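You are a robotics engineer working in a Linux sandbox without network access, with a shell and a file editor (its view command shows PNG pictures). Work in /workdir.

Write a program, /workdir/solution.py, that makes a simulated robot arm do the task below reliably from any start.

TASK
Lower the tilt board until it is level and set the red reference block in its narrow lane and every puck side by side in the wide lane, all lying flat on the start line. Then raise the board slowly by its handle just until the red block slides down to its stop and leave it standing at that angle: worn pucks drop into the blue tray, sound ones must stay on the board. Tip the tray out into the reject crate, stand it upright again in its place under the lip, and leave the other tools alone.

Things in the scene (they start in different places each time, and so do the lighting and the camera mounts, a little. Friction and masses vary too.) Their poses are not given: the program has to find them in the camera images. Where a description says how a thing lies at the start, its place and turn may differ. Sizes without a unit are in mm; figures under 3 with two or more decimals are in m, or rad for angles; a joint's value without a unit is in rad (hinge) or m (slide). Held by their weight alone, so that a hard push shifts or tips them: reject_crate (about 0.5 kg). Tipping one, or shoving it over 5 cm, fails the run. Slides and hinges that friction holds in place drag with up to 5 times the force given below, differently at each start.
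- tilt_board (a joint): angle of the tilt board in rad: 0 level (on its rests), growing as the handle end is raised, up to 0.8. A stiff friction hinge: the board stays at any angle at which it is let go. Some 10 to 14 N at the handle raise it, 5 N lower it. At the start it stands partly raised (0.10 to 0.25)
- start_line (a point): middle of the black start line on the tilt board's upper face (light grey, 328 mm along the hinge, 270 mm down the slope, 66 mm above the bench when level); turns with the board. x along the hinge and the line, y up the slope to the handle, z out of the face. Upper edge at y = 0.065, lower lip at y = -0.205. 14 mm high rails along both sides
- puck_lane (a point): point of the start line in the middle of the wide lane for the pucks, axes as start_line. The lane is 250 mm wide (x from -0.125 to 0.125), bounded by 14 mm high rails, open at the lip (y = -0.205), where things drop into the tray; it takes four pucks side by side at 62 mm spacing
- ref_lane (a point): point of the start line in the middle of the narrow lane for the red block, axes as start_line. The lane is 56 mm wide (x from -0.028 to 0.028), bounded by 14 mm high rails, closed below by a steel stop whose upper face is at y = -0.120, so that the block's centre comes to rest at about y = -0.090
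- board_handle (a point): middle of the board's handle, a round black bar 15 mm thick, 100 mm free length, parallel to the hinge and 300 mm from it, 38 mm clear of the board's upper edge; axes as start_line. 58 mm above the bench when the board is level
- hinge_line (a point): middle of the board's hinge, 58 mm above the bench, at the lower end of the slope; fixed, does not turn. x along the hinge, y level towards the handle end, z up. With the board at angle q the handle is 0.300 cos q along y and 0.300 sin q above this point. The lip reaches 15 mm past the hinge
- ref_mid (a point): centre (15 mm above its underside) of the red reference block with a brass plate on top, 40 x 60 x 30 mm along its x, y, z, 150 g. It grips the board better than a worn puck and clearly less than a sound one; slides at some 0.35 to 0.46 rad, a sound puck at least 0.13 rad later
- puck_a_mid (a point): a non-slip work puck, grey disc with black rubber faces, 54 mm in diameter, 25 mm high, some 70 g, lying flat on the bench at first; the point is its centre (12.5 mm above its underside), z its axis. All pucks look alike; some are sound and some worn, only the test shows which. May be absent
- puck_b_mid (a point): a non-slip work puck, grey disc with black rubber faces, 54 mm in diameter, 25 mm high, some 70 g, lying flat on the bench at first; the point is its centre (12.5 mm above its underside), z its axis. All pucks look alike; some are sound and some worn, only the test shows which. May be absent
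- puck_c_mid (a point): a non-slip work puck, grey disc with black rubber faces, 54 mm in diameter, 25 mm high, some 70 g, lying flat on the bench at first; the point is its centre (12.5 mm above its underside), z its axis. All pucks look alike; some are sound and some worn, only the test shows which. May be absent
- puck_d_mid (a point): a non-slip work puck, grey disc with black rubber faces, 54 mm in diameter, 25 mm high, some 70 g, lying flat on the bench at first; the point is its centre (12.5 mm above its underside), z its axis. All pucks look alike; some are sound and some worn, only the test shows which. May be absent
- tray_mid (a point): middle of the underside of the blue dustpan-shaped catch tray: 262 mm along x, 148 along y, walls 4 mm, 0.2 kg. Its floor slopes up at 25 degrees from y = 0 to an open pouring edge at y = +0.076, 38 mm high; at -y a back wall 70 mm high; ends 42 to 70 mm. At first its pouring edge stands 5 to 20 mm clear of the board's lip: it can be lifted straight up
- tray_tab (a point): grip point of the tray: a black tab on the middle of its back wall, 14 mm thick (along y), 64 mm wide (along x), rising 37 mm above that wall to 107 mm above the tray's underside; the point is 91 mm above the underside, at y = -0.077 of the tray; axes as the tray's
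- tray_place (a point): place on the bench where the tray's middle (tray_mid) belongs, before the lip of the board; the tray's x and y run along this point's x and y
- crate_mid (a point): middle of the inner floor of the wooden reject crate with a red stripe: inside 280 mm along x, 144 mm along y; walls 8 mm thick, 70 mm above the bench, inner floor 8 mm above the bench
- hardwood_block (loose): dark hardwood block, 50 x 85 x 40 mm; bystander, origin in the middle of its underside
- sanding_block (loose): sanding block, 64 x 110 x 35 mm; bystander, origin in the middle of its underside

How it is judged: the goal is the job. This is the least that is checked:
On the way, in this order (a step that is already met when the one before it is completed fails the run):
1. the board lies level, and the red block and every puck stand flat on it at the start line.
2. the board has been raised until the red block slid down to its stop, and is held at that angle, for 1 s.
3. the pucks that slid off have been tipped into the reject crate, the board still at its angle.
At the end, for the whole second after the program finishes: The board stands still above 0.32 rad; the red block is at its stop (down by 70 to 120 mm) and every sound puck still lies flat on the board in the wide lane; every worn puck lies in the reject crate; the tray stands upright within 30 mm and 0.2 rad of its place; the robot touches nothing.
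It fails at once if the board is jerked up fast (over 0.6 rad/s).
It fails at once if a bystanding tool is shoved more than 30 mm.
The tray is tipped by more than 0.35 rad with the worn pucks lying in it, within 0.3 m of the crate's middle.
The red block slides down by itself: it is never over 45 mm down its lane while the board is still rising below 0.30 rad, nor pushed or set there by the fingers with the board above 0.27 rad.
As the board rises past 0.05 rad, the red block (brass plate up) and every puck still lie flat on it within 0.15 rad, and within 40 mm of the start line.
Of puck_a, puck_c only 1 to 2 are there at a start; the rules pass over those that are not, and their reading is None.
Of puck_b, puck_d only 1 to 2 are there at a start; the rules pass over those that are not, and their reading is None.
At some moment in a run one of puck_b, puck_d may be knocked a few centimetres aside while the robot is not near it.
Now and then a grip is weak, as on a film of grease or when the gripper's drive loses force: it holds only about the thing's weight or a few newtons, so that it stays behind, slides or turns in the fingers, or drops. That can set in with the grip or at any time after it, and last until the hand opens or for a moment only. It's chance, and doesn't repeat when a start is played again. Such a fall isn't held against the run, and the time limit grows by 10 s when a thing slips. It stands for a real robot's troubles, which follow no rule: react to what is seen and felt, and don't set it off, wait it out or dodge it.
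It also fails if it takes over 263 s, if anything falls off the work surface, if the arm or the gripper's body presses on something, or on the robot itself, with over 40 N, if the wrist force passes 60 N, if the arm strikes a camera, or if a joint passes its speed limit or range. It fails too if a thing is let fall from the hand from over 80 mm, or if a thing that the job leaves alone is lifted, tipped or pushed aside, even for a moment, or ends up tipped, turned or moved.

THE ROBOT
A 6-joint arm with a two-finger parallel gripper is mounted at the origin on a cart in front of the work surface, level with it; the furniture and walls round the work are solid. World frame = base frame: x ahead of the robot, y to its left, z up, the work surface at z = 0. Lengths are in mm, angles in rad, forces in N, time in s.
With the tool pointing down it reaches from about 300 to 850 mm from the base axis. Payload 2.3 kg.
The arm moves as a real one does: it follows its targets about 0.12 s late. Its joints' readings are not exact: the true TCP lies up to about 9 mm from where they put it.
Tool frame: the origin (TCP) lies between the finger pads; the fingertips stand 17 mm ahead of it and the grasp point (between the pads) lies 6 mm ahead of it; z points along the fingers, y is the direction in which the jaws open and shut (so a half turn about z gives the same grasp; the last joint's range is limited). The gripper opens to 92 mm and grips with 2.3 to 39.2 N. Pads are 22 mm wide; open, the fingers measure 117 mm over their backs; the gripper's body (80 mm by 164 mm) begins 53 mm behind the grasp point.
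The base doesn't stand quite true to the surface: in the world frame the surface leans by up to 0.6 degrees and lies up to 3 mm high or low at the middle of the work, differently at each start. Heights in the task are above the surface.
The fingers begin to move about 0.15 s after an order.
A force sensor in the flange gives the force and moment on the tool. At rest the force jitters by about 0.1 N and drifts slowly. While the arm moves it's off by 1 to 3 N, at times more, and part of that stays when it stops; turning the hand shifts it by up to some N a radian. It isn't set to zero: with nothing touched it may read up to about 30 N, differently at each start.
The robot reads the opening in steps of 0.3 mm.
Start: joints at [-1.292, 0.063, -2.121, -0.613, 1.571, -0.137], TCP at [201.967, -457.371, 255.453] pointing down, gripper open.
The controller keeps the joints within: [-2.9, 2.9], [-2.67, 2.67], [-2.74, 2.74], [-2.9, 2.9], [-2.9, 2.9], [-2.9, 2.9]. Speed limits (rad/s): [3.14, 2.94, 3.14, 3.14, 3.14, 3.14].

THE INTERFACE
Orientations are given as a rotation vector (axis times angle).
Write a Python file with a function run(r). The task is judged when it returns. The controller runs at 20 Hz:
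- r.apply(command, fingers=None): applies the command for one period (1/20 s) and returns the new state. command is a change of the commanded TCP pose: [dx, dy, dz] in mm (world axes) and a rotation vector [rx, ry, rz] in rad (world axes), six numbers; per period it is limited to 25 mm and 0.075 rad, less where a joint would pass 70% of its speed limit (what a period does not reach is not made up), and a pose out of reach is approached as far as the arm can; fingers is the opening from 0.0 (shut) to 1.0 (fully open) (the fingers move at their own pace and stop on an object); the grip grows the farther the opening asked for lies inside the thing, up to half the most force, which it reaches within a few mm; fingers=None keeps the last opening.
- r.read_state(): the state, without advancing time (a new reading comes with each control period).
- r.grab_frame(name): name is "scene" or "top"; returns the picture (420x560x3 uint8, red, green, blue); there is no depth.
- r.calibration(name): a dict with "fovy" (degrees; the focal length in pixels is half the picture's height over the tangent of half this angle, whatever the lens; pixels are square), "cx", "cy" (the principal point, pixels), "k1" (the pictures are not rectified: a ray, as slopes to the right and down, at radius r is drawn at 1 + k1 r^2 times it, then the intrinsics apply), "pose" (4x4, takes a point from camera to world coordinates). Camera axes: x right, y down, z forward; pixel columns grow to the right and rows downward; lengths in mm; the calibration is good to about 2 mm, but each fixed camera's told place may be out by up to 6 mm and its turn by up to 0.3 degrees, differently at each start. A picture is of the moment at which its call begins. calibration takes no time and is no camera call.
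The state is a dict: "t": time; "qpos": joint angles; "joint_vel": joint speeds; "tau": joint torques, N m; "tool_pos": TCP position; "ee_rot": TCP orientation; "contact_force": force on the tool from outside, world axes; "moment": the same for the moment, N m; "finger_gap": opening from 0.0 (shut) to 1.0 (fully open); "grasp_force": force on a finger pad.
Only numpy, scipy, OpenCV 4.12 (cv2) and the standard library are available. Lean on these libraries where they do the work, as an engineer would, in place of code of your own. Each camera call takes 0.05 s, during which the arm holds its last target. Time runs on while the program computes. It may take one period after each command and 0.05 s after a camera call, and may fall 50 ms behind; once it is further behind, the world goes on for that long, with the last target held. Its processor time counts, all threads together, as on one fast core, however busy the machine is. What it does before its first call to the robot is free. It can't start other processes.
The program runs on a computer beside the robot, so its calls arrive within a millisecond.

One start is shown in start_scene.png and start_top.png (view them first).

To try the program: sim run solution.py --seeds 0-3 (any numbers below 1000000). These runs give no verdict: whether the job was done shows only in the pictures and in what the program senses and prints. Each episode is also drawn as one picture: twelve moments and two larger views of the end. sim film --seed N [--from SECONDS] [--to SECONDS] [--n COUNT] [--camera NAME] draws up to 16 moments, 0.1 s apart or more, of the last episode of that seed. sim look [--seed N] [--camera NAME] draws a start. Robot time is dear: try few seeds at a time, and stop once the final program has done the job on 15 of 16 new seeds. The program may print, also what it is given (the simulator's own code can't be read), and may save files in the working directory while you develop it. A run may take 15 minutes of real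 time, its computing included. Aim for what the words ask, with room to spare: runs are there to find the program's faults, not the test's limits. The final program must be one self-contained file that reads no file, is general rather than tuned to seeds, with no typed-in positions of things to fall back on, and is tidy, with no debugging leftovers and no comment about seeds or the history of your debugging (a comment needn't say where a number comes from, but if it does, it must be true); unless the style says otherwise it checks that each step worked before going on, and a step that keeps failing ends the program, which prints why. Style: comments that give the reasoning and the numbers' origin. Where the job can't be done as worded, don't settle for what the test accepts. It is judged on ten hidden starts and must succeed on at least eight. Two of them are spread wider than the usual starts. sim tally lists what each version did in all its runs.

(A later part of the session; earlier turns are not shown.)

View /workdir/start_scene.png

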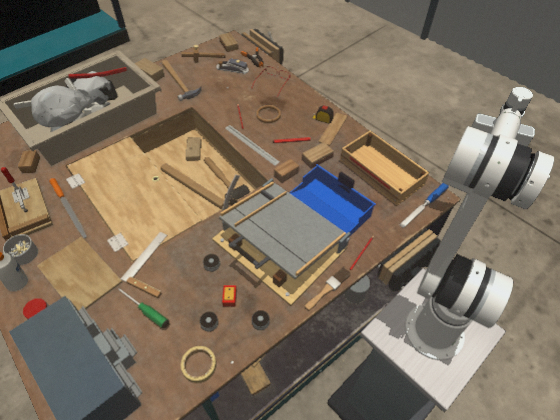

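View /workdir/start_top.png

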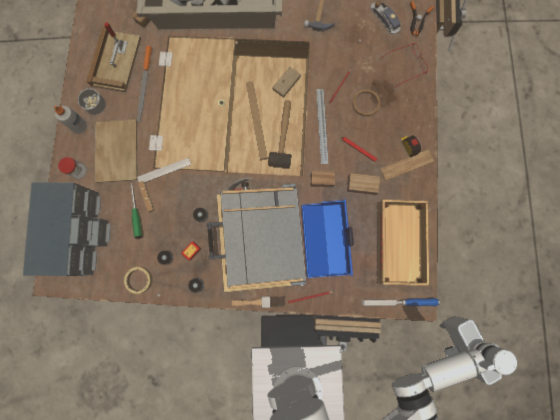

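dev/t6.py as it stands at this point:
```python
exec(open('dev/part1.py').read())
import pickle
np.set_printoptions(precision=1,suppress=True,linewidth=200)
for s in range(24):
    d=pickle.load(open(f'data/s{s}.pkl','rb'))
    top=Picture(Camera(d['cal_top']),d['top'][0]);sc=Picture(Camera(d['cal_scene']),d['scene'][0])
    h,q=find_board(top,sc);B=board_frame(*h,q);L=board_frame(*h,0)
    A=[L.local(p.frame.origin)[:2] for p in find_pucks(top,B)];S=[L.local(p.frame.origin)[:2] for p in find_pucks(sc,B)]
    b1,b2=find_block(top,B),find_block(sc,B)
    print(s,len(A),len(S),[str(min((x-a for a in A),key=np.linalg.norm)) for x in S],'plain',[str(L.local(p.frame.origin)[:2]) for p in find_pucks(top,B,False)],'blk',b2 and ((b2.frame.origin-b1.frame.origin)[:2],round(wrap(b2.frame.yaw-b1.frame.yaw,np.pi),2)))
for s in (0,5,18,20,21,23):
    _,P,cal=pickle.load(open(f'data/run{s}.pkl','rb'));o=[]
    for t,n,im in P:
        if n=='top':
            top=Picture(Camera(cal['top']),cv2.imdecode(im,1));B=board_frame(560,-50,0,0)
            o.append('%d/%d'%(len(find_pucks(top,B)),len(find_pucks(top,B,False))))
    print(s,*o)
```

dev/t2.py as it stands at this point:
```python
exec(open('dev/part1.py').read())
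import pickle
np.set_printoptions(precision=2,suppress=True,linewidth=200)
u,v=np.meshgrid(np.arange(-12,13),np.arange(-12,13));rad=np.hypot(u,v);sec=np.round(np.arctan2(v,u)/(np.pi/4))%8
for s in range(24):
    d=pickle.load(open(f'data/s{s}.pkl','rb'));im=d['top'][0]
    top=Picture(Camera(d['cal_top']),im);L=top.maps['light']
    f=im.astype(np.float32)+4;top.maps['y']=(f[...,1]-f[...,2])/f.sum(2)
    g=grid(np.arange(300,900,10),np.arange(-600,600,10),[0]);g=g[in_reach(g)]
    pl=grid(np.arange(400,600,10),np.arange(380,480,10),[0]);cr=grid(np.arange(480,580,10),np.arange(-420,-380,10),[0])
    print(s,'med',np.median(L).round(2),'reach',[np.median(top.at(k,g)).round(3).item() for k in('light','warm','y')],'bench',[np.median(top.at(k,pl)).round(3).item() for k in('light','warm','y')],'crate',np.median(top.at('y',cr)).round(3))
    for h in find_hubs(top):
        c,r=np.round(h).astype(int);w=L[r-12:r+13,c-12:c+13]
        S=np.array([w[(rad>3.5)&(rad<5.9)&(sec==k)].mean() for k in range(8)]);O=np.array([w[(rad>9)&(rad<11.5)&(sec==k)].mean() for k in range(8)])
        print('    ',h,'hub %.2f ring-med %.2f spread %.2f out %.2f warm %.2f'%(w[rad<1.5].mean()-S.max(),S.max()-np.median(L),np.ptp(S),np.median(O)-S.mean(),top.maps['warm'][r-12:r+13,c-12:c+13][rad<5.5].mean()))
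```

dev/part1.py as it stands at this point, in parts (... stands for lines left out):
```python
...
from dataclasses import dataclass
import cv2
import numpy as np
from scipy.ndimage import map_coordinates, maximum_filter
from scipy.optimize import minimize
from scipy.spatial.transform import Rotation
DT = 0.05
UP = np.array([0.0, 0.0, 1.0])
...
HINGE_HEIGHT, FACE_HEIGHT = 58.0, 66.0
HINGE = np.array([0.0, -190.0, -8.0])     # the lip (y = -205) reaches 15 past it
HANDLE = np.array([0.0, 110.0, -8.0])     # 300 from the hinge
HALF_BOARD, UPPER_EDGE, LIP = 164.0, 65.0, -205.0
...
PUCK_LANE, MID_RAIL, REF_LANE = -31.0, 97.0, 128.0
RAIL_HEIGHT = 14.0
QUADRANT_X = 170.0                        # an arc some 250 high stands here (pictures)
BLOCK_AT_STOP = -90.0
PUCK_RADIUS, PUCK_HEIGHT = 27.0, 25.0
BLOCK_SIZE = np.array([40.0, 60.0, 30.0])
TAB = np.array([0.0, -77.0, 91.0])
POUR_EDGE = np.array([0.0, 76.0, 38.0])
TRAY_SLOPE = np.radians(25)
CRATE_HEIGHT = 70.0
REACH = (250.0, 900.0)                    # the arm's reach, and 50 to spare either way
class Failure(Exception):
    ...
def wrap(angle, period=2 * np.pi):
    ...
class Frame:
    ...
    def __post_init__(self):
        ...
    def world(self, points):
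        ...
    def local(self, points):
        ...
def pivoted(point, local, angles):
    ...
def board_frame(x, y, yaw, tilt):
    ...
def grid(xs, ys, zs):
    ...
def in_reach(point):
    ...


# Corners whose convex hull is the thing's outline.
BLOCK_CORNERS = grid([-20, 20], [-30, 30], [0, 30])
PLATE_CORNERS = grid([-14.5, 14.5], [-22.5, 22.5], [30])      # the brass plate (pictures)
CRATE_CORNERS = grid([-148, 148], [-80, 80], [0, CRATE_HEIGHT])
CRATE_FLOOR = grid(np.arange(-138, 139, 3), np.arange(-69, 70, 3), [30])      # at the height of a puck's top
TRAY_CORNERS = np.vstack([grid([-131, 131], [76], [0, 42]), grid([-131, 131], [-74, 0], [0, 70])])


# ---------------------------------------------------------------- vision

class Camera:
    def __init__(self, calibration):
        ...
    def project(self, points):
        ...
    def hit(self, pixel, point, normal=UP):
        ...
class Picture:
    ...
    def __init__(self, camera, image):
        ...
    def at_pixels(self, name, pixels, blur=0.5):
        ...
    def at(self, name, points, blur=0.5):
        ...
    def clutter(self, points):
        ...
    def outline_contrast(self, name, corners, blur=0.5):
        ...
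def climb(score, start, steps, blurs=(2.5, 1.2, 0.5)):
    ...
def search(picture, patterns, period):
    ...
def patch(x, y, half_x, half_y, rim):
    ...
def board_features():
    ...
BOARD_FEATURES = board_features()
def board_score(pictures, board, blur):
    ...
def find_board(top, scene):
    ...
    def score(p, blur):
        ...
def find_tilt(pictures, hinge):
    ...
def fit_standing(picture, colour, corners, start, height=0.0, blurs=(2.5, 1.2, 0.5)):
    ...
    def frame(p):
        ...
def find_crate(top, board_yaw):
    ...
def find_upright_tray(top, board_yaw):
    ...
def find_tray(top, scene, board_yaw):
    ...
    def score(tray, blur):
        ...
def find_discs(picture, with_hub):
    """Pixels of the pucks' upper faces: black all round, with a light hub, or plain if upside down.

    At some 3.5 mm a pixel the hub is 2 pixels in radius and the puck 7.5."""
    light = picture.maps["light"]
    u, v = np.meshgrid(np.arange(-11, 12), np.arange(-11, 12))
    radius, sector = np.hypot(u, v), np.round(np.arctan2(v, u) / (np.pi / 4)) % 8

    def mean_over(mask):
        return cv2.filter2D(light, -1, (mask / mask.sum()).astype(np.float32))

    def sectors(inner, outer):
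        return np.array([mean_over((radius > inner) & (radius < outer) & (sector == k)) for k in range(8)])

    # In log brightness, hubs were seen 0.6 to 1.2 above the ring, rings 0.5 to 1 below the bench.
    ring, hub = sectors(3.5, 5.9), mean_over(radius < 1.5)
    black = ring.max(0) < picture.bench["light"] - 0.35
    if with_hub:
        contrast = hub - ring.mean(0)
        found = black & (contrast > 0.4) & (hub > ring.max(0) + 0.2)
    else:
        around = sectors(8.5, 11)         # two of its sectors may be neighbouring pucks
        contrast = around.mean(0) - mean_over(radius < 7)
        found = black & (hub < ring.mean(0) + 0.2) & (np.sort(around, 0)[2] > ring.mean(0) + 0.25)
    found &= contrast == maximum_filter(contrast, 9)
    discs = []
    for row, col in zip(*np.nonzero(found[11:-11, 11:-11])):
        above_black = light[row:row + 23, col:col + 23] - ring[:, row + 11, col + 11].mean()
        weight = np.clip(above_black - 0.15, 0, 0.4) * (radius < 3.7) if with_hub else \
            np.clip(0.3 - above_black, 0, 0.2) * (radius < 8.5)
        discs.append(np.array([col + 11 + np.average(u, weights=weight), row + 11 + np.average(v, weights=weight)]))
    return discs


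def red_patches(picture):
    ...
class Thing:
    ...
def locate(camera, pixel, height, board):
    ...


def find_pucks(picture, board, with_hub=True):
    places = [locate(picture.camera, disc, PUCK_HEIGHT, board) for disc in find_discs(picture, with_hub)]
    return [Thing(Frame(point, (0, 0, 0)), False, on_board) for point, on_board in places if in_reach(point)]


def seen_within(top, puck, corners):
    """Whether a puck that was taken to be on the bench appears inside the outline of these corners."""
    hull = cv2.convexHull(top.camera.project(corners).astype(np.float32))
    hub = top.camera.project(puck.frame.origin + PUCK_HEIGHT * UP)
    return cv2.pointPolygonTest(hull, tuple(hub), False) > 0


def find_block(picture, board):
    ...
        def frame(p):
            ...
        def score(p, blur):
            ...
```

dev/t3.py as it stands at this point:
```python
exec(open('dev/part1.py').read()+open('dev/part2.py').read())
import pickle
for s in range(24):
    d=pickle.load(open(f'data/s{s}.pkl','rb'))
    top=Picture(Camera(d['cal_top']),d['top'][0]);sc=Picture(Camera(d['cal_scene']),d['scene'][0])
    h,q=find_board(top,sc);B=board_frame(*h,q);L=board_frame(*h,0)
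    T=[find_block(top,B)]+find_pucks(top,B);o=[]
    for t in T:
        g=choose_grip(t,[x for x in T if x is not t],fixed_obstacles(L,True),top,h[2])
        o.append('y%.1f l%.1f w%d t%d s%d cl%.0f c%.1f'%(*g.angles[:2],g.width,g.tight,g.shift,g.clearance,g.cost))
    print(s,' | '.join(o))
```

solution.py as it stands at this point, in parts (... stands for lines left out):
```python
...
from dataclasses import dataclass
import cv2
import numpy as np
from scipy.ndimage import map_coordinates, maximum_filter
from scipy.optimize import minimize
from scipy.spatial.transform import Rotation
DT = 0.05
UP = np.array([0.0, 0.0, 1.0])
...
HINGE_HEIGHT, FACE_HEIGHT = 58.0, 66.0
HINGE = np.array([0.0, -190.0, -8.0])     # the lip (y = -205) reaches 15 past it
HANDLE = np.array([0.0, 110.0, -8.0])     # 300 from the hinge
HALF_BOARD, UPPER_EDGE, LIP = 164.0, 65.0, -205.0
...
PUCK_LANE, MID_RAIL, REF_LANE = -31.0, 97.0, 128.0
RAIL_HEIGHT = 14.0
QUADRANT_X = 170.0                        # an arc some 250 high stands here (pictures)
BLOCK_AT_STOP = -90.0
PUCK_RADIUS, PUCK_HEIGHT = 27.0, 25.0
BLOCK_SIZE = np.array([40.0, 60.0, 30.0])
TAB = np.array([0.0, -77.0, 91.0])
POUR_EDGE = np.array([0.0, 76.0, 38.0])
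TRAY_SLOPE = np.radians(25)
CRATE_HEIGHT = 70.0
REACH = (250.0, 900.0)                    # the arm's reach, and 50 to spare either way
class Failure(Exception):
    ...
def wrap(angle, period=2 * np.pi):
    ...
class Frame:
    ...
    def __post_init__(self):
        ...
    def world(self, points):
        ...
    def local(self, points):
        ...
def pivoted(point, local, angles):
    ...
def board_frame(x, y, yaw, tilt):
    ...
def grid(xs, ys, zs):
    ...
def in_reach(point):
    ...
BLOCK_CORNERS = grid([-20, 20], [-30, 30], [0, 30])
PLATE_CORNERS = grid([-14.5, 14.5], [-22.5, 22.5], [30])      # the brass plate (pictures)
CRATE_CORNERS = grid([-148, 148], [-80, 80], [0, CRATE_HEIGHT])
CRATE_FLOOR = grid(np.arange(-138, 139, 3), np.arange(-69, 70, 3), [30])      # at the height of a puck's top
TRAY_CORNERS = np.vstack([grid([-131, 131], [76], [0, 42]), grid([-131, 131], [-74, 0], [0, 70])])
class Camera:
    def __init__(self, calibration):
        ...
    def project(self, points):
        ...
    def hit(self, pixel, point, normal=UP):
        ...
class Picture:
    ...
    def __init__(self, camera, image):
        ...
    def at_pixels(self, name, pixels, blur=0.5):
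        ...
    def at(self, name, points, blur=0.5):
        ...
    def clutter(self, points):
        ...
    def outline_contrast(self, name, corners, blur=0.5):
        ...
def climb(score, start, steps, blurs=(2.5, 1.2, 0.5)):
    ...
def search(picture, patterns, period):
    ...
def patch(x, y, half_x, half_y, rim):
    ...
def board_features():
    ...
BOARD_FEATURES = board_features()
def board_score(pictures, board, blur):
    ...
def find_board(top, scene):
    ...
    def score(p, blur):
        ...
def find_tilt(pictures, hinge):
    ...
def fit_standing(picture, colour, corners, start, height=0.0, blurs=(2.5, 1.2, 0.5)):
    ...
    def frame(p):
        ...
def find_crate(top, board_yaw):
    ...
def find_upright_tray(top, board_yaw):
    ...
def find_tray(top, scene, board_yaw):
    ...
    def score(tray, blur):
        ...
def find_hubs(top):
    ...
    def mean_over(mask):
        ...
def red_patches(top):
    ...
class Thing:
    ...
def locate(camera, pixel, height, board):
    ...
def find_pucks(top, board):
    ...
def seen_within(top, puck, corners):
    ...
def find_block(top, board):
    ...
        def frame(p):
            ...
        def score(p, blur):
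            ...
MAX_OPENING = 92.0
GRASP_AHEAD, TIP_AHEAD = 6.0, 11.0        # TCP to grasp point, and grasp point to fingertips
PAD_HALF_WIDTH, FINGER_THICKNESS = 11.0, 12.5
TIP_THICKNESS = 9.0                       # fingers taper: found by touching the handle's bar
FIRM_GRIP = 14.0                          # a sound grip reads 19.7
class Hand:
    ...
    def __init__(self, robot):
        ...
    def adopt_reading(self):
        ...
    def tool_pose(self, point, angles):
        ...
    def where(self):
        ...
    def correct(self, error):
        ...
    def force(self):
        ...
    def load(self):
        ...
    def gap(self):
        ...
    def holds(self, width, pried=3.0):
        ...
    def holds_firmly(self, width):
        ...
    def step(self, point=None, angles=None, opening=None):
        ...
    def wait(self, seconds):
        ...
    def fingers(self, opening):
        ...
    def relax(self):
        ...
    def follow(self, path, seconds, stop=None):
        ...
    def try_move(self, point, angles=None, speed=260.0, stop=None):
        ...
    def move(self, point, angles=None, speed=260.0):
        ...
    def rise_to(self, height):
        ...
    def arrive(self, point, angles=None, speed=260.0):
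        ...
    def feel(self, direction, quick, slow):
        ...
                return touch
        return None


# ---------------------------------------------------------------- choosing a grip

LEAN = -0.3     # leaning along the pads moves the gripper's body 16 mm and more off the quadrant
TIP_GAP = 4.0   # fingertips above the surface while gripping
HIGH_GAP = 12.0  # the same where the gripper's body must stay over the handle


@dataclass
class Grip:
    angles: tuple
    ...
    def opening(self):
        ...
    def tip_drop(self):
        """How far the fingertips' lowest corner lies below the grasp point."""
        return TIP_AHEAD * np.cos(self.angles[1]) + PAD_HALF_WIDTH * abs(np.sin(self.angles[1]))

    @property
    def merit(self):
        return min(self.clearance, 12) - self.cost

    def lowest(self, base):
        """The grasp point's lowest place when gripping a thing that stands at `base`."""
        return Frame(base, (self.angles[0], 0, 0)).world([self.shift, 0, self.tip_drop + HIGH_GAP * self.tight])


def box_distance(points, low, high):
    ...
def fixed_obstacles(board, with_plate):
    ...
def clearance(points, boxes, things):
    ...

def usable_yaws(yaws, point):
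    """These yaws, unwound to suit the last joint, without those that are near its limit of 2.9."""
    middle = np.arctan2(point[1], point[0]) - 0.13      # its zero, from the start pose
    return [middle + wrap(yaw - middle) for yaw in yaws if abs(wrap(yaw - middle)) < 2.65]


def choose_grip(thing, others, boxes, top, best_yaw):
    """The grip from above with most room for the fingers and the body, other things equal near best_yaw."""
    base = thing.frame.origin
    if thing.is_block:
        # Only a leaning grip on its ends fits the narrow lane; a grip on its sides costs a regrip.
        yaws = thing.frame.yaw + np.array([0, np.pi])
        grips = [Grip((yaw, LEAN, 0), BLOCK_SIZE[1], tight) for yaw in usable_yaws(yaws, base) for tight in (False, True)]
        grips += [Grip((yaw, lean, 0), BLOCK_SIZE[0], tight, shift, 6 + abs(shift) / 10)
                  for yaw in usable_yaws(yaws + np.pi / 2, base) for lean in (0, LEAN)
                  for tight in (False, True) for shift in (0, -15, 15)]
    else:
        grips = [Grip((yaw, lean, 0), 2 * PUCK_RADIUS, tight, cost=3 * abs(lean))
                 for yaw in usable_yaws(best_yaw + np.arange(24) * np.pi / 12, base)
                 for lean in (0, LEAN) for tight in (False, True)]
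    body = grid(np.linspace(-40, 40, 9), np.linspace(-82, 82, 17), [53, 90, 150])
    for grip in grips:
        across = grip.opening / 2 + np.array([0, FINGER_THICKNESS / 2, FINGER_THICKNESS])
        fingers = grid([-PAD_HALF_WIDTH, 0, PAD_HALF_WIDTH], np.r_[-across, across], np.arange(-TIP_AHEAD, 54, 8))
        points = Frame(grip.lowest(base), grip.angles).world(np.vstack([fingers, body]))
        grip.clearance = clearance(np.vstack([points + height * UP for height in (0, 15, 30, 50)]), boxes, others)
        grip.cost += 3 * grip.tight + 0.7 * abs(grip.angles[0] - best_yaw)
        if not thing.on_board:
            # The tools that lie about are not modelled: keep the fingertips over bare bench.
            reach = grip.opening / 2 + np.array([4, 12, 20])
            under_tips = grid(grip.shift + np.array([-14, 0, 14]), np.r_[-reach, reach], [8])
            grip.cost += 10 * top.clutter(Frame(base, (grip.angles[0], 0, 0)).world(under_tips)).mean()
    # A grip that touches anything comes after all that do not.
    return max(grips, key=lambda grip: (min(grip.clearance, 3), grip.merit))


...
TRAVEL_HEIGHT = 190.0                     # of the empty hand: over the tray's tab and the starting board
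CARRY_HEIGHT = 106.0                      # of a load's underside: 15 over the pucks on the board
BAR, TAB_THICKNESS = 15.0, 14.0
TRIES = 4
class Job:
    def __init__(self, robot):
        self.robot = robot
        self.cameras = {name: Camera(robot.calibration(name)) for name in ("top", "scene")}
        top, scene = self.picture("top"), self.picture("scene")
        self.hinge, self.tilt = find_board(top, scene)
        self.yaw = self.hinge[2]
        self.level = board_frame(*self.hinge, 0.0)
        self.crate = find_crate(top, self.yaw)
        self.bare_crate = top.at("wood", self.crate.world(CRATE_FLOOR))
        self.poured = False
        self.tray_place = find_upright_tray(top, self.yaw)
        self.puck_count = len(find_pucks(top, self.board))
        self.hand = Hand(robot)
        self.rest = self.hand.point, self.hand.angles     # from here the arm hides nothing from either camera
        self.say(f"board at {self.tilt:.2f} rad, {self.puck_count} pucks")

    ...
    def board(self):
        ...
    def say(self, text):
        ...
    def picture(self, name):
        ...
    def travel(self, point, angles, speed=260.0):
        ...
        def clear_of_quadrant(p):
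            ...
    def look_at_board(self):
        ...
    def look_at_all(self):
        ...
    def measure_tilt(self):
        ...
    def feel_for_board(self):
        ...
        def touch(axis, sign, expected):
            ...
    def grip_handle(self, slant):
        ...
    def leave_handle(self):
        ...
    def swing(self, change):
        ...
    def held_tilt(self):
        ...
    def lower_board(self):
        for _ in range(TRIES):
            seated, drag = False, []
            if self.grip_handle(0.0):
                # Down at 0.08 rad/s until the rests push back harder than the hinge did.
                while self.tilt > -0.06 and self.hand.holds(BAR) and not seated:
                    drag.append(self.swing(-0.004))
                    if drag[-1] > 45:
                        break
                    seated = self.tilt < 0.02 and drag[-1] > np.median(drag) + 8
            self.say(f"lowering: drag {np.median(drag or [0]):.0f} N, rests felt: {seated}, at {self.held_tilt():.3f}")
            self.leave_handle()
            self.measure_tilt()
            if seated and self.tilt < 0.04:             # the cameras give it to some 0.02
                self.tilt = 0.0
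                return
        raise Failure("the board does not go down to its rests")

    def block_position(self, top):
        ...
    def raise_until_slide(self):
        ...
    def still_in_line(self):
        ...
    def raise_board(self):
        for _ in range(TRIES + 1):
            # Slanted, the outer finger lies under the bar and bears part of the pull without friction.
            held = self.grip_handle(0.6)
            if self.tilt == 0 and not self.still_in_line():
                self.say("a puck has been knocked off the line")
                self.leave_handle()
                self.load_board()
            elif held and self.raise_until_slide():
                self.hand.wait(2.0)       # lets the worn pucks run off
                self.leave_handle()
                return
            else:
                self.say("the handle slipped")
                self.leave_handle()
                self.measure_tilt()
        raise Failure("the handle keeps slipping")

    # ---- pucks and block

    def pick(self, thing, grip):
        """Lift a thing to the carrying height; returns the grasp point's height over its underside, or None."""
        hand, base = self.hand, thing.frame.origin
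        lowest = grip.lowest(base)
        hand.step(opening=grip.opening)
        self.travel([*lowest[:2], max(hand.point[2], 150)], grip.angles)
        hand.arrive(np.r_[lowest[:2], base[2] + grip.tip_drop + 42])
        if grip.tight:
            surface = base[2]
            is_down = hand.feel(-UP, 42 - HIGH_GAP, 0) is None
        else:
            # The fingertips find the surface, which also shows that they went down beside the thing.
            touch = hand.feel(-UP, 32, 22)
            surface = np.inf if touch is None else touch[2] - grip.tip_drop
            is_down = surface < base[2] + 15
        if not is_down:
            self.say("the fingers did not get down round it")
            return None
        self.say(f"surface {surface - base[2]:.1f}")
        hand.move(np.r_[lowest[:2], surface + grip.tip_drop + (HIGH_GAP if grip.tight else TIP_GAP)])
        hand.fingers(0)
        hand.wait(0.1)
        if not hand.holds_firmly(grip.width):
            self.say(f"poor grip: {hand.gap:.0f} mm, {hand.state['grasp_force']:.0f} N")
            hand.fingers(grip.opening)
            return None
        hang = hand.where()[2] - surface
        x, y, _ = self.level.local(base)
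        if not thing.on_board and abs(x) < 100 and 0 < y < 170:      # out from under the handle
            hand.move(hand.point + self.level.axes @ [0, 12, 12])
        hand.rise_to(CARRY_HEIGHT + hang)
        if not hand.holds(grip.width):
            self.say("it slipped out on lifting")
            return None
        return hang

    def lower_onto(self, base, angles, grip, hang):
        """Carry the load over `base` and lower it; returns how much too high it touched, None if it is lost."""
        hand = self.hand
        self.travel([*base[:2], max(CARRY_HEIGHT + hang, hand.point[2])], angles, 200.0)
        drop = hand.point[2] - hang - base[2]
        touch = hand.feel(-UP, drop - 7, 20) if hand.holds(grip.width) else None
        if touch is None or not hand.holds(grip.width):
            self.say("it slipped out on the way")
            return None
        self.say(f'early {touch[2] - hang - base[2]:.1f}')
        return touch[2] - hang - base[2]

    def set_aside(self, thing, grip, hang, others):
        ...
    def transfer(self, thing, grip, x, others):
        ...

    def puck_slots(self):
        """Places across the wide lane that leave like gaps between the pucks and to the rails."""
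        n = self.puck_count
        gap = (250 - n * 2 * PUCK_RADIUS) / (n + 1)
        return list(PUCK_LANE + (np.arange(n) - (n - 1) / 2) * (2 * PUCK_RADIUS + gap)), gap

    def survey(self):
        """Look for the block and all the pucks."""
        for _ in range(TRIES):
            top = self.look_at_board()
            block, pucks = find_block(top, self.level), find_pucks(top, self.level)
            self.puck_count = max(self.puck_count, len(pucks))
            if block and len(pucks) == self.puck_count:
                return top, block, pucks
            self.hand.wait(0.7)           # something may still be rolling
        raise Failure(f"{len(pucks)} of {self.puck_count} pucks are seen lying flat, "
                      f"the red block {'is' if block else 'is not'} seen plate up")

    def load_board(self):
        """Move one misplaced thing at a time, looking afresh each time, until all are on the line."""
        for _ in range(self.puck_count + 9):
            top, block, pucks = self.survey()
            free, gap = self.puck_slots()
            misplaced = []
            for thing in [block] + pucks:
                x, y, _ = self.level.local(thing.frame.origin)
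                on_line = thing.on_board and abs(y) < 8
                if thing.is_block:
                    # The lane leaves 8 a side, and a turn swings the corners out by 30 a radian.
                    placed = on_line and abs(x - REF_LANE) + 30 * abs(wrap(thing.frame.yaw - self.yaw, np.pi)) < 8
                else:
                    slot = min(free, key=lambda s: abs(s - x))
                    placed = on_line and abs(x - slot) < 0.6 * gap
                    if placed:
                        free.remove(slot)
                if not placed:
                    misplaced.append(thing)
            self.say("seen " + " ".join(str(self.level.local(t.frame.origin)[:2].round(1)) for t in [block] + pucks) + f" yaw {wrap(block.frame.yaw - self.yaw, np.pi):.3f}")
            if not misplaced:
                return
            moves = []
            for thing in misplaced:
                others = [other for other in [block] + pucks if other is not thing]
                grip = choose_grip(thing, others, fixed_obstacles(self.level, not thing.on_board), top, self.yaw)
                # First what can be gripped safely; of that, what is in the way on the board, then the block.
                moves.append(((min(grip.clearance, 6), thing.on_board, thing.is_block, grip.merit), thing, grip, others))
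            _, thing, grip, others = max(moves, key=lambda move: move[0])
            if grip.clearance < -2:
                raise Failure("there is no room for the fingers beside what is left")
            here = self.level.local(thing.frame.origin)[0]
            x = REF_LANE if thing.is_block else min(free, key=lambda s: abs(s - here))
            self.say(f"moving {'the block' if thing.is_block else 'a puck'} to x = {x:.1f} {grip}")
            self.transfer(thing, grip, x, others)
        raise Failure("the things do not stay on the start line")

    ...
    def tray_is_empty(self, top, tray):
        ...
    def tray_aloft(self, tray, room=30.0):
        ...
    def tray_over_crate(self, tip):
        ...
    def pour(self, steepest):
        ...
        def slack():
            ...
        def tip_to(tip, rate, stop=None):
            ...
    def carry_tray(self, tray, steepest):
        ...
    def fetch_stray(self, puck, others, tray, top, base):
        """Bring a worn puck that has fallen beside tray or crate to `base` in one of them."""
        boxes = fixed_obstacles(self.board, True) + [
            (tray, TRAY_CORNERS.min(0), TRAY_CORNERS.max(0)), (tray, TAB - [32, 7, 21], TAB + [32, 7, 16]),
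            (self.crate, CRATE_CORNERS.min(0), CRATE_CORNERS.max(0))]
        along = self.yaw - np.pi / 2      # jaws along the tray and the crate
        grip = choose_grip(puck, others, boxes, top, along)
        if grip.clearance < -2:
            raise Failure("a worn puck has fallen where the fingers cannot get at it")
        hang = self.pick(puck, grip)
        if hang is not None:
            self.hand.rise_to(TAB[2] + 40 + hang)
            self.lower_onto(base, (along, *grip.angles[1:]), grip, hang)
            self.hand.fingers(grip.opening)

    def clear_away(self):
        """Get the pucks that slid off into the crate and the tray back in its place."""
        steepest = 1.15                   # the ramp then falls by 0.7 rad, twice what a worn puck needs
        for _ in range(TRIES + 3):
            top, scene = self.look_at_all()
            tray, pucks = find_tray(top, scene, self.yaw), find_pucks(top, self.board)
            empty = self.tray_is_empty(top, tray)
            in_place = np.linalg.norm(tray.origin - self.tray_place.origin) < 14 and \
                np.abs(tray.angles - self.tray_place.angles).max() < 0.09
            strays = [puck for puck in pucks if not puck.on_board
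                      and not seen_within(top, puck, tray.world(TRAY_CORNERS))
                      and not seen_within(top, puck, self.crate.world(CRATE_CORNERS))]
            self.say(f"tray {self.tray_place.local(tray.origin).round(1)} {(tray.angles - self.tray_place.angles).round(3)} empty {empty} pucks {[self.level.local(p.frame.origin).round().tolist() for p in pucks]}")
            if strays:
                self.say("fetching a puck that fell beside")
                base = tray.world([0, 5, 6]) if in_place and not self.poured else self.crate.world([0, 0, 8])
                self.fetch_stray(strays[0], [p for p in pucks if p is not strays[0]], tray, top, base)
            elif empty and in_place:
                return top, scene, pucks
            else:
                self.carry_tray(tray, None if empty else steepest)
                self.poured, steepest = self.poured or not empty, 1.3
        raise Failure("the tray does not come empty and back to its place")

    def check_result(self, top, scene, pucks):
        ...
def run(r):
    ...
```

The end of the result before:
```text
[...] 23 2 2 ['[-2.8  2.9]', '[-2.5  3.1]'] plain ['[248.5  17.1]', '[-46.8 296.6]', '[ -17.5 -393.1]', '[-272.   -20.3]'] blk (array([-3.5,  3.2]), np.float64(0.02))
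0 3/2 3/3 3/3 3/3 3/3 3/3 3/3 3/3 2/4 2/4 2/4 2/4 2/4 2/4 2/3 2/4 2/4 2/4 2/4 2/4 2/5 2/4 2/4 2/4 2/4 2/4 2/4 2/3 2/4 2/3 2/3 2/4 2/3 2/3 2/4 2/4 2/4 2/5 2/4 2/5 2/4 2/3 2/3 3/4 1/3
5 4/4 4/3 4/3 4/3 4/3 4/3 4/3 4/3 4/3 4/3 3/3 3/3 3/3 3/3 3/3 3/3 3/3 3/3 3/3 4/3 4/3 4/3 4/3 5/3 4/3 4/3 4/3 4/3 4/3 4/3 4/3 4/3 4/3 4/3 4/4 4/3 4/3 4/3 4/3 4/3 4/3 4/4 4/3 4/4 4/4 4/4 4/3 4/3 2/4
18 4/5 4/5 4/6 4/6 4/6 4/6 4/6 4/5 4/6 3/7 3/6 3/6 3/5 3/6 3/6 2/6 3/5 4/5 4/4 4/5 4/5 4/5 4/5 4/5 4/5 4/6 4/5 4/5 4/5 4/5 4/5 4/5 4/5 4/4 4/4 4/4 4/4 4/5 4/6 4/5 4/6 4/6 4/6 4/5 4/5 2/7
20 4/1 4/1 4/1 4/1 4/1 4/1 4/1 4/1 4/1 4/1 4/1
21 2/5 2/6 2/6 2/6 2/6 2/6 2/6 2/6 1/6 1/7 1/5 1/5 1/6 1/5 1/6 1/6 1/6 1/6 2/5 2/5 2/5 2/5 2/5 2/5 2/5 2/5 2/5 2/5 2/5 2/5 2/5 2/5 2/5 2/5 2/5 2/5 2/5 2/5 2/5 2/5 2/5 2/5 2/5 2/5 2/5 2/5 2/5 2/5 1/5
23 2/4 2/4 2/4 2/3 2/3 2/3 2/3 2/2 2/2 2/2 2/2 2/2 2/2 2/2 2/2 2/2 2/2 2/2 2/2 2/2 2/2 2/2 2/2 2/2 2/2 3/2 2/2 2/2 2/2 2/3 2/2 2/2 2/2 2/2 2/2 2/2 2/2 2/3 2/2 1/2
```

```bash
cd /workdir; python3 - <<'E'
s=open('dev/part1.py').read()
s=s.replace('''    def mean_over(mask):
        return cv2.filter2D(light, -1,''','''    def mean_over(mask, image=light):
        return cv2.filter2D(image, -1,''')
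s=s.replace('''    ring, hub = sectors(3.5, 5.9), mean_over(radius < 1.5)
    black = ring.max(0) < picture.bench["light"] - 0.35
''','''    hub, ring, around = mean_over(radius < 1.5), sectors(3.5, 5.9), sectors(8.5, 11)
    neutral = np.abs(mean_over(radius < 5.5, picture.maps["warm"])) < picture.bench["warm"] - 0.03    # unlike shade
    black = neutral & (ring.max(0) < picture.bench["light"] - 0.35) & (np.ptp(ring, axis=0) < 0.6)
''').replace('''(hub > ring.max(0) + 0.2)
''','''(hub > ring.max(0) + 0.2) & (around.mean(0) > ring.mean(0) + 0.2)
''').replace('''        around = sectors(8.5, 11)         # two of its sectors may be neighbouring pucks
''','''        # With no hub to go by, ask for a lighter rim all round, but for two neighbouring pucks.
''')
s=s.replace('''def seen_within(''','''def blackness(top, puck):
    """The share of a puck's face that looks black from above."""
    face = grid(np.arange(-21, 22, 3), np.arange(-21, 22, 3), [PUCK_HEIGHT])
    face = face[np.hypot(face[:, 0], face[:, 1]) < 22]
    return np.mean(top.at("light", puck.frame.world(face)) < top.bench["light"] - 0.35)


def seen_within(''')
open('dev/part1.py','w').write(s)

s=open('dev/part2.py').read()
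s=s.replace('''        self.puck_count = len(find_pucks(top, self.board))
''','''        self.first_picture, self.first_pucks = top, find_pucks(top, self.board)
        self.puck_count = len(self.first_pucks)
''')
a=s.index("    def survey(self)");b=s.index("    def load_board")
s=s[:a]+'''    def all_pucks(self, top, scene):
        """The pucks whose hub shows from above, and, while some are missing, hidden or overturned ones."""
        def near(puck, others, distance):
            return any(np.linalg.norm(puck.frame.origin - other.frame.origin) < distance for other in others)

        pucks = find_pucks(top, self.board)
        for puck in find_pucks(scene, self.board) + find_pucks(top, self.board, with_hub=False):
            # These are less sure: it must be black from above, and not something that always was.
            is_new = blackness(self.first_picture, puck) < 0.3 or near(puck, self.first_pucks, 54)
            if len(pucks) < self.puck_count and is_new and blackness(top, puck) > 0.6 and not near(puck, pucks, 45):
                pucks.append(puck)
        return pucks

    def survey(self):
        """Look for the block and all the pucks; if that fails, again from where the arm casts other shadows."""
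        top = self.look_at_board()
        block, pucks = find_block(top, self.level), find_pucks(top, self.level)
        for _ in range(TRIES):
            if block and len(pucks) == self.puck_count:
                return top, block, pucks
            top, scene = self.look_at_all()
            block, pucks = find_block(top, self.level) or find_block(scene, self.level), self.all_pucks(top, scene)
            self.puck_count = max(self.puck_count, len(pucks))
        raise Failure(f"{len(pucks)} of {self.puck_count} pucks are seen lying flat, "
                      f"the red block {'is' if block else 'is not'} seen plate up")

'''+s[b:]
s=s.replace("find_tray(top, scene, self.yaw), find_pucks(top, self.board)","find_tray(top, scene, self.yaw), self.all_pucks(top, scene)")
s=s.replace("and not seen_within(top, puck, tray.world(TRAY_CORNERS))","and not seen_within(top, puck, tray.world(np.vstack([TRAY_CORNERS, TAB_CORNERS])))")
s=s.replace("(tray, TAB - [32, 7, 21], TAB + [32, 7, 16])","(tray, TAB_CORNERS.min(0), TAB_CORNERS.max(0))")
s=s.replace('''        for _ in range(TRIES + 1):
            # Slanted''','''        reloaded = False
        for _ in range(TRIES + 1):
            # Slanted''').replace("if self.tilt == 0 and not self.still_in_line():","if self.tilt == 0 and not reloaded and not self.still_in_line():").replace('''                self.load_board()
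            elif''','''                self.load_board()
                reloaded = True
            elif''')
s=s.replace("while self.tilt > -0.06","while self.tilt > -0.08")

# grips
s=s.replace('''TIP_GAP = 4.0 ''','''FLAT_LEAN = -0.8  # enough for the fingers to pass under the handle, with the body still off the bench
DRAG = 65.0     # from right under the handle to where a grip from above has room
TIP_GAP = 4.0 ''')
s=s.replace('''    def lowest(self, base):''','''    @property
    def drags(self):
        """Whether the fingers slide in from the side, only to pull the thing into the open."""
        return self.angles[1] == FLAT_LEAN

    @property
    def forward(self):
        return np.array([np.cos(self.angles[0]), np.sin(self.angles[0]), 0.0])

    def lowest(self, base):''').replace('''        return Frame(base, (self.angles[0], 0, 0)).world([self.shift, 0, self.tip_drop + HIGH_GAP * self.tight])''','''        return base + self.shift * self.forward + (self.tip_drop + HIGH_GAP * self.tight) * UP''')
s=s.replace("def choose_grip(thing, others, boxes, top, best_yaw):","def choose_grip(thing, others, boxes, top, best_yaw, drag_yaw=None):")
s=s.replace('''    """The grip from above with most room for the fingers and the body, other things equal near best_yaw."""''','''    """The grip with most room for the fingers and the body, other things equal near best_yaw.

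    With a drag_yaw, the fingers may as a last resort slide in from the side, heading about that way."""''')
s=s.replace('''    body = grid(np.linspace(-40''','''    if drag_yaw is not None:
        if thing.is_block:
            ways = zip(thing.frame.yaw + np.arange(2) * np.pi / 2, BLOCK_SIZE[[1, 0]])
        else:
            ways = [(drag_yaw + turn, 2 * PUCK_RADIUS) for turn in (-0.6, -0.3, 0, 0.3, 0.6)]
        grips += [Grip((drag_yaw + wrap(yaw - drag_yaw, np.pi), FLAT_LEAN, 0), width, cost=15)
                  for yaw, width in ways if abs(wrap(yaw - drag_yaw, np.pi)) < 0.8]
    body = grid(np.linspace(-40''')
s=s.replace('''        grip.clearance = clearance(np.vstack([points + height * UP for height in (0, 15, 30, 50)]), boxes, others)''','''        way_in = -DRAG * grip.forward if grip.drags else 50 * UP
        grip.clearance = clearance(np.vstack([points + part * way_in for part in (0, 0.3, 0.6, 1)]), boxes, others)''')
s=s.replace('''grip = choose_grip(thing, others, fixed_obstacles(self.level, not thing.on_board), top, self.yaw)''','''grip = choose_grip(thing, others, fixed_obstacles(self.level, not thing.on_board), top, self.yaw,
                                   None if thing.on_board else self.yaw - np.pi / 2)''')
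a=s.index("    def pick(self");b=s.index("    def lower_onto")
s=s[:a]+'''    def close_on(self, thing, grip):
        """Bring the fingers round a thing and shut them; returns the height of what it stands on, or None."""
        hand, base = self.hand, thing.frame.origin
        lowest = grip.lowest(base)
        entry = lowest - DRAG * grip.forward * grip.drags
        hand.step(opening=0 if grip.tight else grip.opening)
        self.travel([*entry[:2], max(hand.point[2], 150)], grip.angles)
        hand.arrive([*entry[:2], base[2] + grip.tip_drop + 42])
        # Heights are only known to some 7, so the fingertips feel for them: open, for the surface,
        # which also shows that they went down beside the thing; in a tight place shut, for its top.
        level = (BLOCK_SIZE[2] if thing.is_block else PUCK_HEIGHT) * grip.tight
        touch = hand.feel(-UP, max(32 - level, 0), 25)
        surface = np.inf if touch is None else touch[2] - grip.tip_drop - level
        self.say(f"surface {surface - base[2]:.1f}")
        is_round = surface < base[2] + 15
        if is_round:
            hand.move([*entry[:2], touch[2] + TIP_GAP])
            if grip.tight:
                hand.fingers(grip.opening)
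                is_round = hand.feel(-UP, level + TIP_GAP - HIGH_GAP, 0) is None
            elif grip.drags:
                is_round = hand.feel(grip.forward, DRAG, 0) is None
        if not is_round:
            self.say("the fingers did not get round it")
            return None
        hand.fingers(0)
        hand.wait(0.1)
        if not hand.holds_firmly(grip.width):
            self.say(f"poor grip: {hand.gap:.0f} mm, {hand.state['grasp_force']:.0f} N")
            hand.fingers(grip.opening)
            return None
        return surface

    def drag_out(self, thing, grip):
        """Pull a thing from under the handle, and leave it on the bench."""
        entry = grip.lowest(thing.frame.origin) - DRAG * grip.forward
        self.close_on(thing, grip)
        self.hand.move([*entry[:2], self.hand.point[2] + 2], speed=60)
        self.hand.fingers(grip.opening)

    def pick(self, thing, grip):
        """Lift a thing to the carrying height; returns the grasp point's height over its underside, or None."""
        hand = self.hand
        surface = self.close_on(thing, grip)
        if surface is None:
            return None
        hang = hand.where()[2] - surface
        x, y, _ = self.level.local(thing.frame.origin)
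        if not thing.on_board and abs(x) < 100 and 0 < y < 170:      # its edge may be under the handle
            hand.move(hand.point + self.level.axes @ [0, 12, 12])
        if hand.try_move([*hand.point[:2], CARRY_HEIGHT + hang], stop=lambda: not hand.holds_firmly(grip.width)):
            return hang
        self.say("the grip slackened on lifting")
        if hand.holds(grip.width):
            hand.wait(0.2)
            hand.feel(-UP, max(hand.point[2] - hang - surface - 4, 0), 10)
        hand.fingers(grip.opening)
        return None

'''+s[b:]
s=s.replace('''            self.say(f"moving {''','''            if grip.drags:
                self.say(f"pulling a thing from under the handle {grip}")
                self.drag_out(thing, grip)
                continue
            self.say(f"moving {''')
open('dev/part2.py','w').write(s)
s=open('dev/part1.py').read()
s=s.replace("TRAY_CORNERS =","TAB_CORNERS = TAB + grid([-32, 32], [-7, 7], [-21, 16])\nTRAY_CORNERS =")
open('dev/part1.py','w').write(s)
E
python3 dev/t6.py | sed -E 's/blk.*//' | cut -c1-220
cat > dev/t7.py <<'E'
exec(open('dev/part1.py').read()+open('dev/part2.py').read())
import pickle
d=pickle.load(open('data/s1.pkl','rb'))
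top=Picture(Camera(d['cal_top']),d['top'][0]);L=board_frame(558,-50,0,0);top.clutter=lambda p:np.zeros(1)
for blk in (False,True):
 for y in (112,120,128,136,144):
  o=[]
  for x in (0,40,70,100,130,170):
    t=Thing(Frame(L.world([x,y+6*blk,-66]),(x/50,0,0)),blk,False)
    g=choose_grip(t,[],fixed_obstacles(L,True),top,0,-np.pi/2)
    o.append('y%4.1f l%4.1f t%d s%3d cl%3.0f'%(*g.angles[:2],g.tight,g.shift,g.clearance))
  print(y,' | '.join(o))
E
python3 dev/t7.py
```

```text
0 3 3 ['[ 1.2 -0.3]', '[ 1.1 -0.5]', '[ 0.9 -1. ]'] plain ['[265.6 -79.6]', '[ 263.8 -107.1]'] 
1 2 2 ['[ 3.3 -2.9]', '[ 2.9 -3.7]'] plain ['[259.6 -64.6]', '[257.3 -91.9]'] 
2 3 3 ['[ 0.9 -1.1]', '[ 0.8 -1.1]', '[ 0.7 -1.7]'] plain ['[275.  -20.6]', '[273.4 -47.6]', '[ -26.  -385.5]'] 
3 3 3 ['[0.3 1.1]', '[-0.5  1. ]', '[-0.2  1.3]'] plain ['[255.8 -90.5]', '[ 251.  -117.7]'] 
4 3 3 ['[-2.4  1.5]', '[-2.3 -0.6]', '[-2.7 -0.6]'] plain [] 
5 4 4 ['[ 0.7 -1.4]', '[ 0.7 -2.6]', '[ 0.3 -3.1]', '[ 0.  -2.5]'] plain ['[266.5 -58.7]', '[264.2 -82.7]', '[-303.3 -687.7]'] 
6 3 3 ['[ 1.5 -0.3]', '[ 1.9 -0.3]', '[ 2.1 -0.2]'] plain ['[ 265.8 -109.9]', '[ 261.4 -140.2]'] 
7 2 2 ['[ 3.2 -0.4]', '[ 3.8 -0.6]'] plain ['[261.1  19.6]', '[260.9  -7. ]'] 
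8 4 4 ['[ 0.8 -0.1]', '[ 1.8 -0.7]', '[ 1.4 -0.5]', '[ 1.2 -0.7]'] plain ['[257.6 -65.1]', '[251.3 -88.4]'] 
9 3 3 ['[-0.7  1.5]', '[-2.2  1.8]', '[-1.5  1.6]'] plain ['[ 258.7 -209.7]', '[ 251.1 -233.8]', '[-403.2 -350.5]'] 
10 2 2 ['[ 2.3 -1.1]', '[ 2.3 -1.7]'] plain ['[ 271.5 -106.5]', '[ 269.3 -134.6]'] 
11 3 3 ['[-1.1  2.3]', '[-1.1  2. ]', '[-1.3  2.5]'] plain ['[270.5 -67.3]', '[269.2 -94. ]'] 
12 3 3 ['[-1.6  0. ]', '[-2.4 -0.2]', '[-2.2  0.4]'] plain ['[256.   -9.6]', '[257.4 -36.7]'] 
13 3 4 ['[-321.6 -999.1]', '[ 0.6 -0.5]', '[ 0.5 -0.5]', '[ 0.1 -0.7]'] plain ['[277.1 -53.5]', '[274.3 -84.2]'] 
14 3 3 ['[1.  1.3]', '[1.  0.9]', '[1.7 1. ]'] plain ['[248.6 -92.5]', '[ 241.7 -119.6]'] 
15 2 2 ['[ 4.7 -3.2]', '[ 4.9 -2.9]'] plain ['[259.  -69.5]', '[257.2 -97.7]'] 
16 4 4 ['[1.1 1. ]', '[1.5 1.7]', '[2.2 2.1]', '[2.2 2.3]'] plain ['[270.2 -66.8]', '[267.6 -91.2]'] 
17 2 2 ['[ 1.5 -1.9]', '[ 1.5 -2.6]'] plain ['[277.7 -67.9]', '[274.9 -96.2]'] 
18 4 4 ['[ 1.4 -1. ]', '[ 1.4 -0.6]', '[ 2.  -0.6]', '[1.3 0.4]'] plain ['[256.2 -69.1]', '[255.5 -96.1]', '[-202.2 -625.3]'] 
19 3 3 ['[-0.1 -0.3]', '[-0. -1.]', '[-0.4 -1.5]'] plain ['[260.7 -43.6]', '[255.8 -69.2]'] 
20 4 6 ['[ -334.2 -1173. ]', '[ -348.5 -1101.3]', '[0.3 2.3]', '[0.5 2. ]', '[0.9 2.8]', '[0.7 3.1]'] plain ['[ 280.  -127.5]'] 
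21 2 2 ['[ 0.9 -1.1]', '[ 1.5 -1.7]'] plain ['[267.7 -85.9]', '[ 266.6 -111.9]'] 
22 2 2 ['[-0.4  0.8]', '[-1.   0.7]'] plain ['[ 264.6 -103.1]', '[ 261.6 -127.8]', '[ -5.1 134.4]'] 
23 2 2 ['[-2.8  2.9]', '[-2.5  3.1]'] plain ['[248.5  17.1]', '[-46.8 296.6]'] 
0 3/2 3/2 3/2 3/2 3/2 3/2 3/2 3/2 2/2 2/2 2/2 2/2 2/2 2/2 2/2 2/2 2/2 2/2 2/2 2/2 2/2 2/2 2/2 2/2 2/2 2/2 2/2 2/2 2/2 2/2 2/2 2/2 2/2 2/2 2/2 2/2 2/2 2/3 2/2 2/3 2/2 2/2 2/2 3/2 1/2
5 4/3 4/2 4/2 4/2 4/2 4/2 4/2 4/2 4/2 4/2 3/2 3/2 3/2 3/2 3/2 3/2 3/2 3/2 3/2 4/2 4/2 4/2 4/2 4/2 4/2 4/2 4/2 4/2 4/2 4/2 4/2 4/2 4/2 4/2 4/3 4/2 4/2 4/2 4/2 4/2 4/2 4/3 4/2 4/3 4/3 4/3 4/2 4/2 2/3
18 4/3 4/3 4/4 4/4 4/4 4/4 4/4 4/3 4/3 3/2 2/3 2/2 2/3 2/3 2/3 2/2 2/2 3/2 3/2 3/3 4/3 4/3 4/3 4/3 4/3 4/3 4/3 4/3 4/3 4/3 4/3 4/3 4/3 4/3 4/3 4/3 4/3 4/3 4/4 4/4 4/5 4/4 4/4 4/4 4/4 2/6
20 4/1 4/1 4/1 4/1 4/1 4/1 4/1 4/1 4/1 4/1 4/1
21 2/2 2/2 2/2 2/2 2/2 2/2 2/2 2/2 1/2 1/2 1/2 1/2 1/2 1/2 1/2 1/2 1/2 1/2 2/2 2/2 2/2 2/2 2/2 2/2 2/2 2/2 2/2 2/2 2/2 2/2 2/2 2/2 2/2 2/2 2/2 2/2 2/2 2/2 2/2 2/2 2/2 2/2 2/2 2/2 2/2 2/2 2/2 2/2 1/3
23 2/2 2/4 2/4 2/3 2/3 2/3 2/3 2/1 2/2 2/2 2/2 2/2 2/2 2/2 2/2 2/2 2/2 2/2 2/2 2/2 2/2 2/2 2/2 2/2 2/2 2/2 2/2 2/2 2/2 2/3 2/2 2/2 2/2 2/2 2/2 2/2 2/2 2/2 2/1 1/2
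112 y-1.6 l-0.8 t0 s  0 cl  7 | y-1.6 l-0.8 t0 s  0 cl  7 | y-1.6 l-0.8 t0 s  0 cl  7 | y-1.6 l-0.8 t0 s  0 cl  7 | y-1.6 l-0.3 t1 s  0 cl 12 | y-1.6 l-0.3 t0 s  0 cl 14
120 y-1.6 l-0.8 t0 s  0 cl 13 | y-1.6 l-0.8 t0 s  0 cl 13 | y-2.1 l-0.3 t1 s  0 cl  5 | y-2.1 l-0.3 t1 s  0 cl  5 | y-1.6 l-0.3 t1 s  0 cl 14 | y 1.3 l 0.0 t0 s  0 cl 15
128 y-1.6 l-0.8 t0 s  0 cl 19 | y 1.3 l 0.0 t1 s  0 cl  6 | y-2.1 l-0.3 t1 s  0 cl 11 | y-2.1 l-0.3 t1 s  0 cl 11 | y-1.8 l-0.3 t0 s  0 cl 10 | y 1.0 l 0.0 t0 s  0 cl 17
136 y 1.6 l 0.0 t1 s  0 cl  5 | y-1.8 l-0.3 t0 s  0 cl  6 | y-2.1 l-0.3 t1 s  0 cl 18 | y-2.1 l-0.3 t0 s  0 cl 15 | y-1.8 l-0.3 t0 s  0 cl 14 | y 1.0 l 0.0 t0 s  0 cl 24
144 y-1.6 l-0.3 t0 s  0 cl  9 | y-1.6 l-0.3 t0 s  0 cl  9 | y-2.1 l-0.3 t0 s  0 cl 10 | y-1.8 l-0.3 t0 s  0 cl 14 | y 1.0 l 0.0 t0 s  0 cl 12 | y 0.8 l 0.0 t0 s  0 cl 13
112 y-1.6 l-0.8 t0 s  0 cl 12 | y-2.3 l-0.3 t1 s  0 cl -4 | y-1.7 l-0.8 t0 s  0 cl 10 | y 0.4 l 0.0 t1 s 15 cl -1 | y-2.1 l-0.3 t0 s-15 cl 13 | y-1.3 l-0.3 t0 s-15 cl 22
120 y-1.6 l-0.3 t0 s-15 cl  7 | y-2.3 l-0.8 t0 s  0 cl -0 | y-1.7 l-0.8 t0 s  0 cl 18 | y 0.4 l 0.0 t1 s 15 cl  2 | y-2.1 l-0.3 t0 s-15 cl 21 | y-1.3 l-0.3 t0 s  0 cl 18
128 y-1.6 l-0.3 t0 s-15 cl 11 | y-2.3 l-0.8 t0 s  0 cl  4 | y-1.7 l-0.3 t0 s  0 cl  7 | y 0.4 l 0.0 t1 s 15 cl  7 | y-2.1 l-0.3 t0 s  0 cl 16 | y-1.3 l-0.3 t0 s  0 cl 26
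136 y-1.6 l-0.3 t0 s-15 cl 17 | y-2.3 l-0.8 t0 s  0 cl 11 | y-1.7 l-0.3 t0 s  0 cl  9 | y 0.4 l 0.0 t1 s 15 cl 10 | y-2.1 l-0.3 t0 s  0 cl 24 | y-1.3 l 0.0 t0 s  0 cl 17
144 y-1.6 l-0.3 t0 s  0 cl 12 | y-2.3 l-0.8 t0 s  0 cl 18 | y-1.7 l-0.3 t0 s  0 cl 13 | y 0.4 l 0.0 t1 s 15 cl 10 | y 1.0 l 0.0 t0 s  0 cl 15 | y-1.3 l 0.0 t0 s  0 cl 25
```

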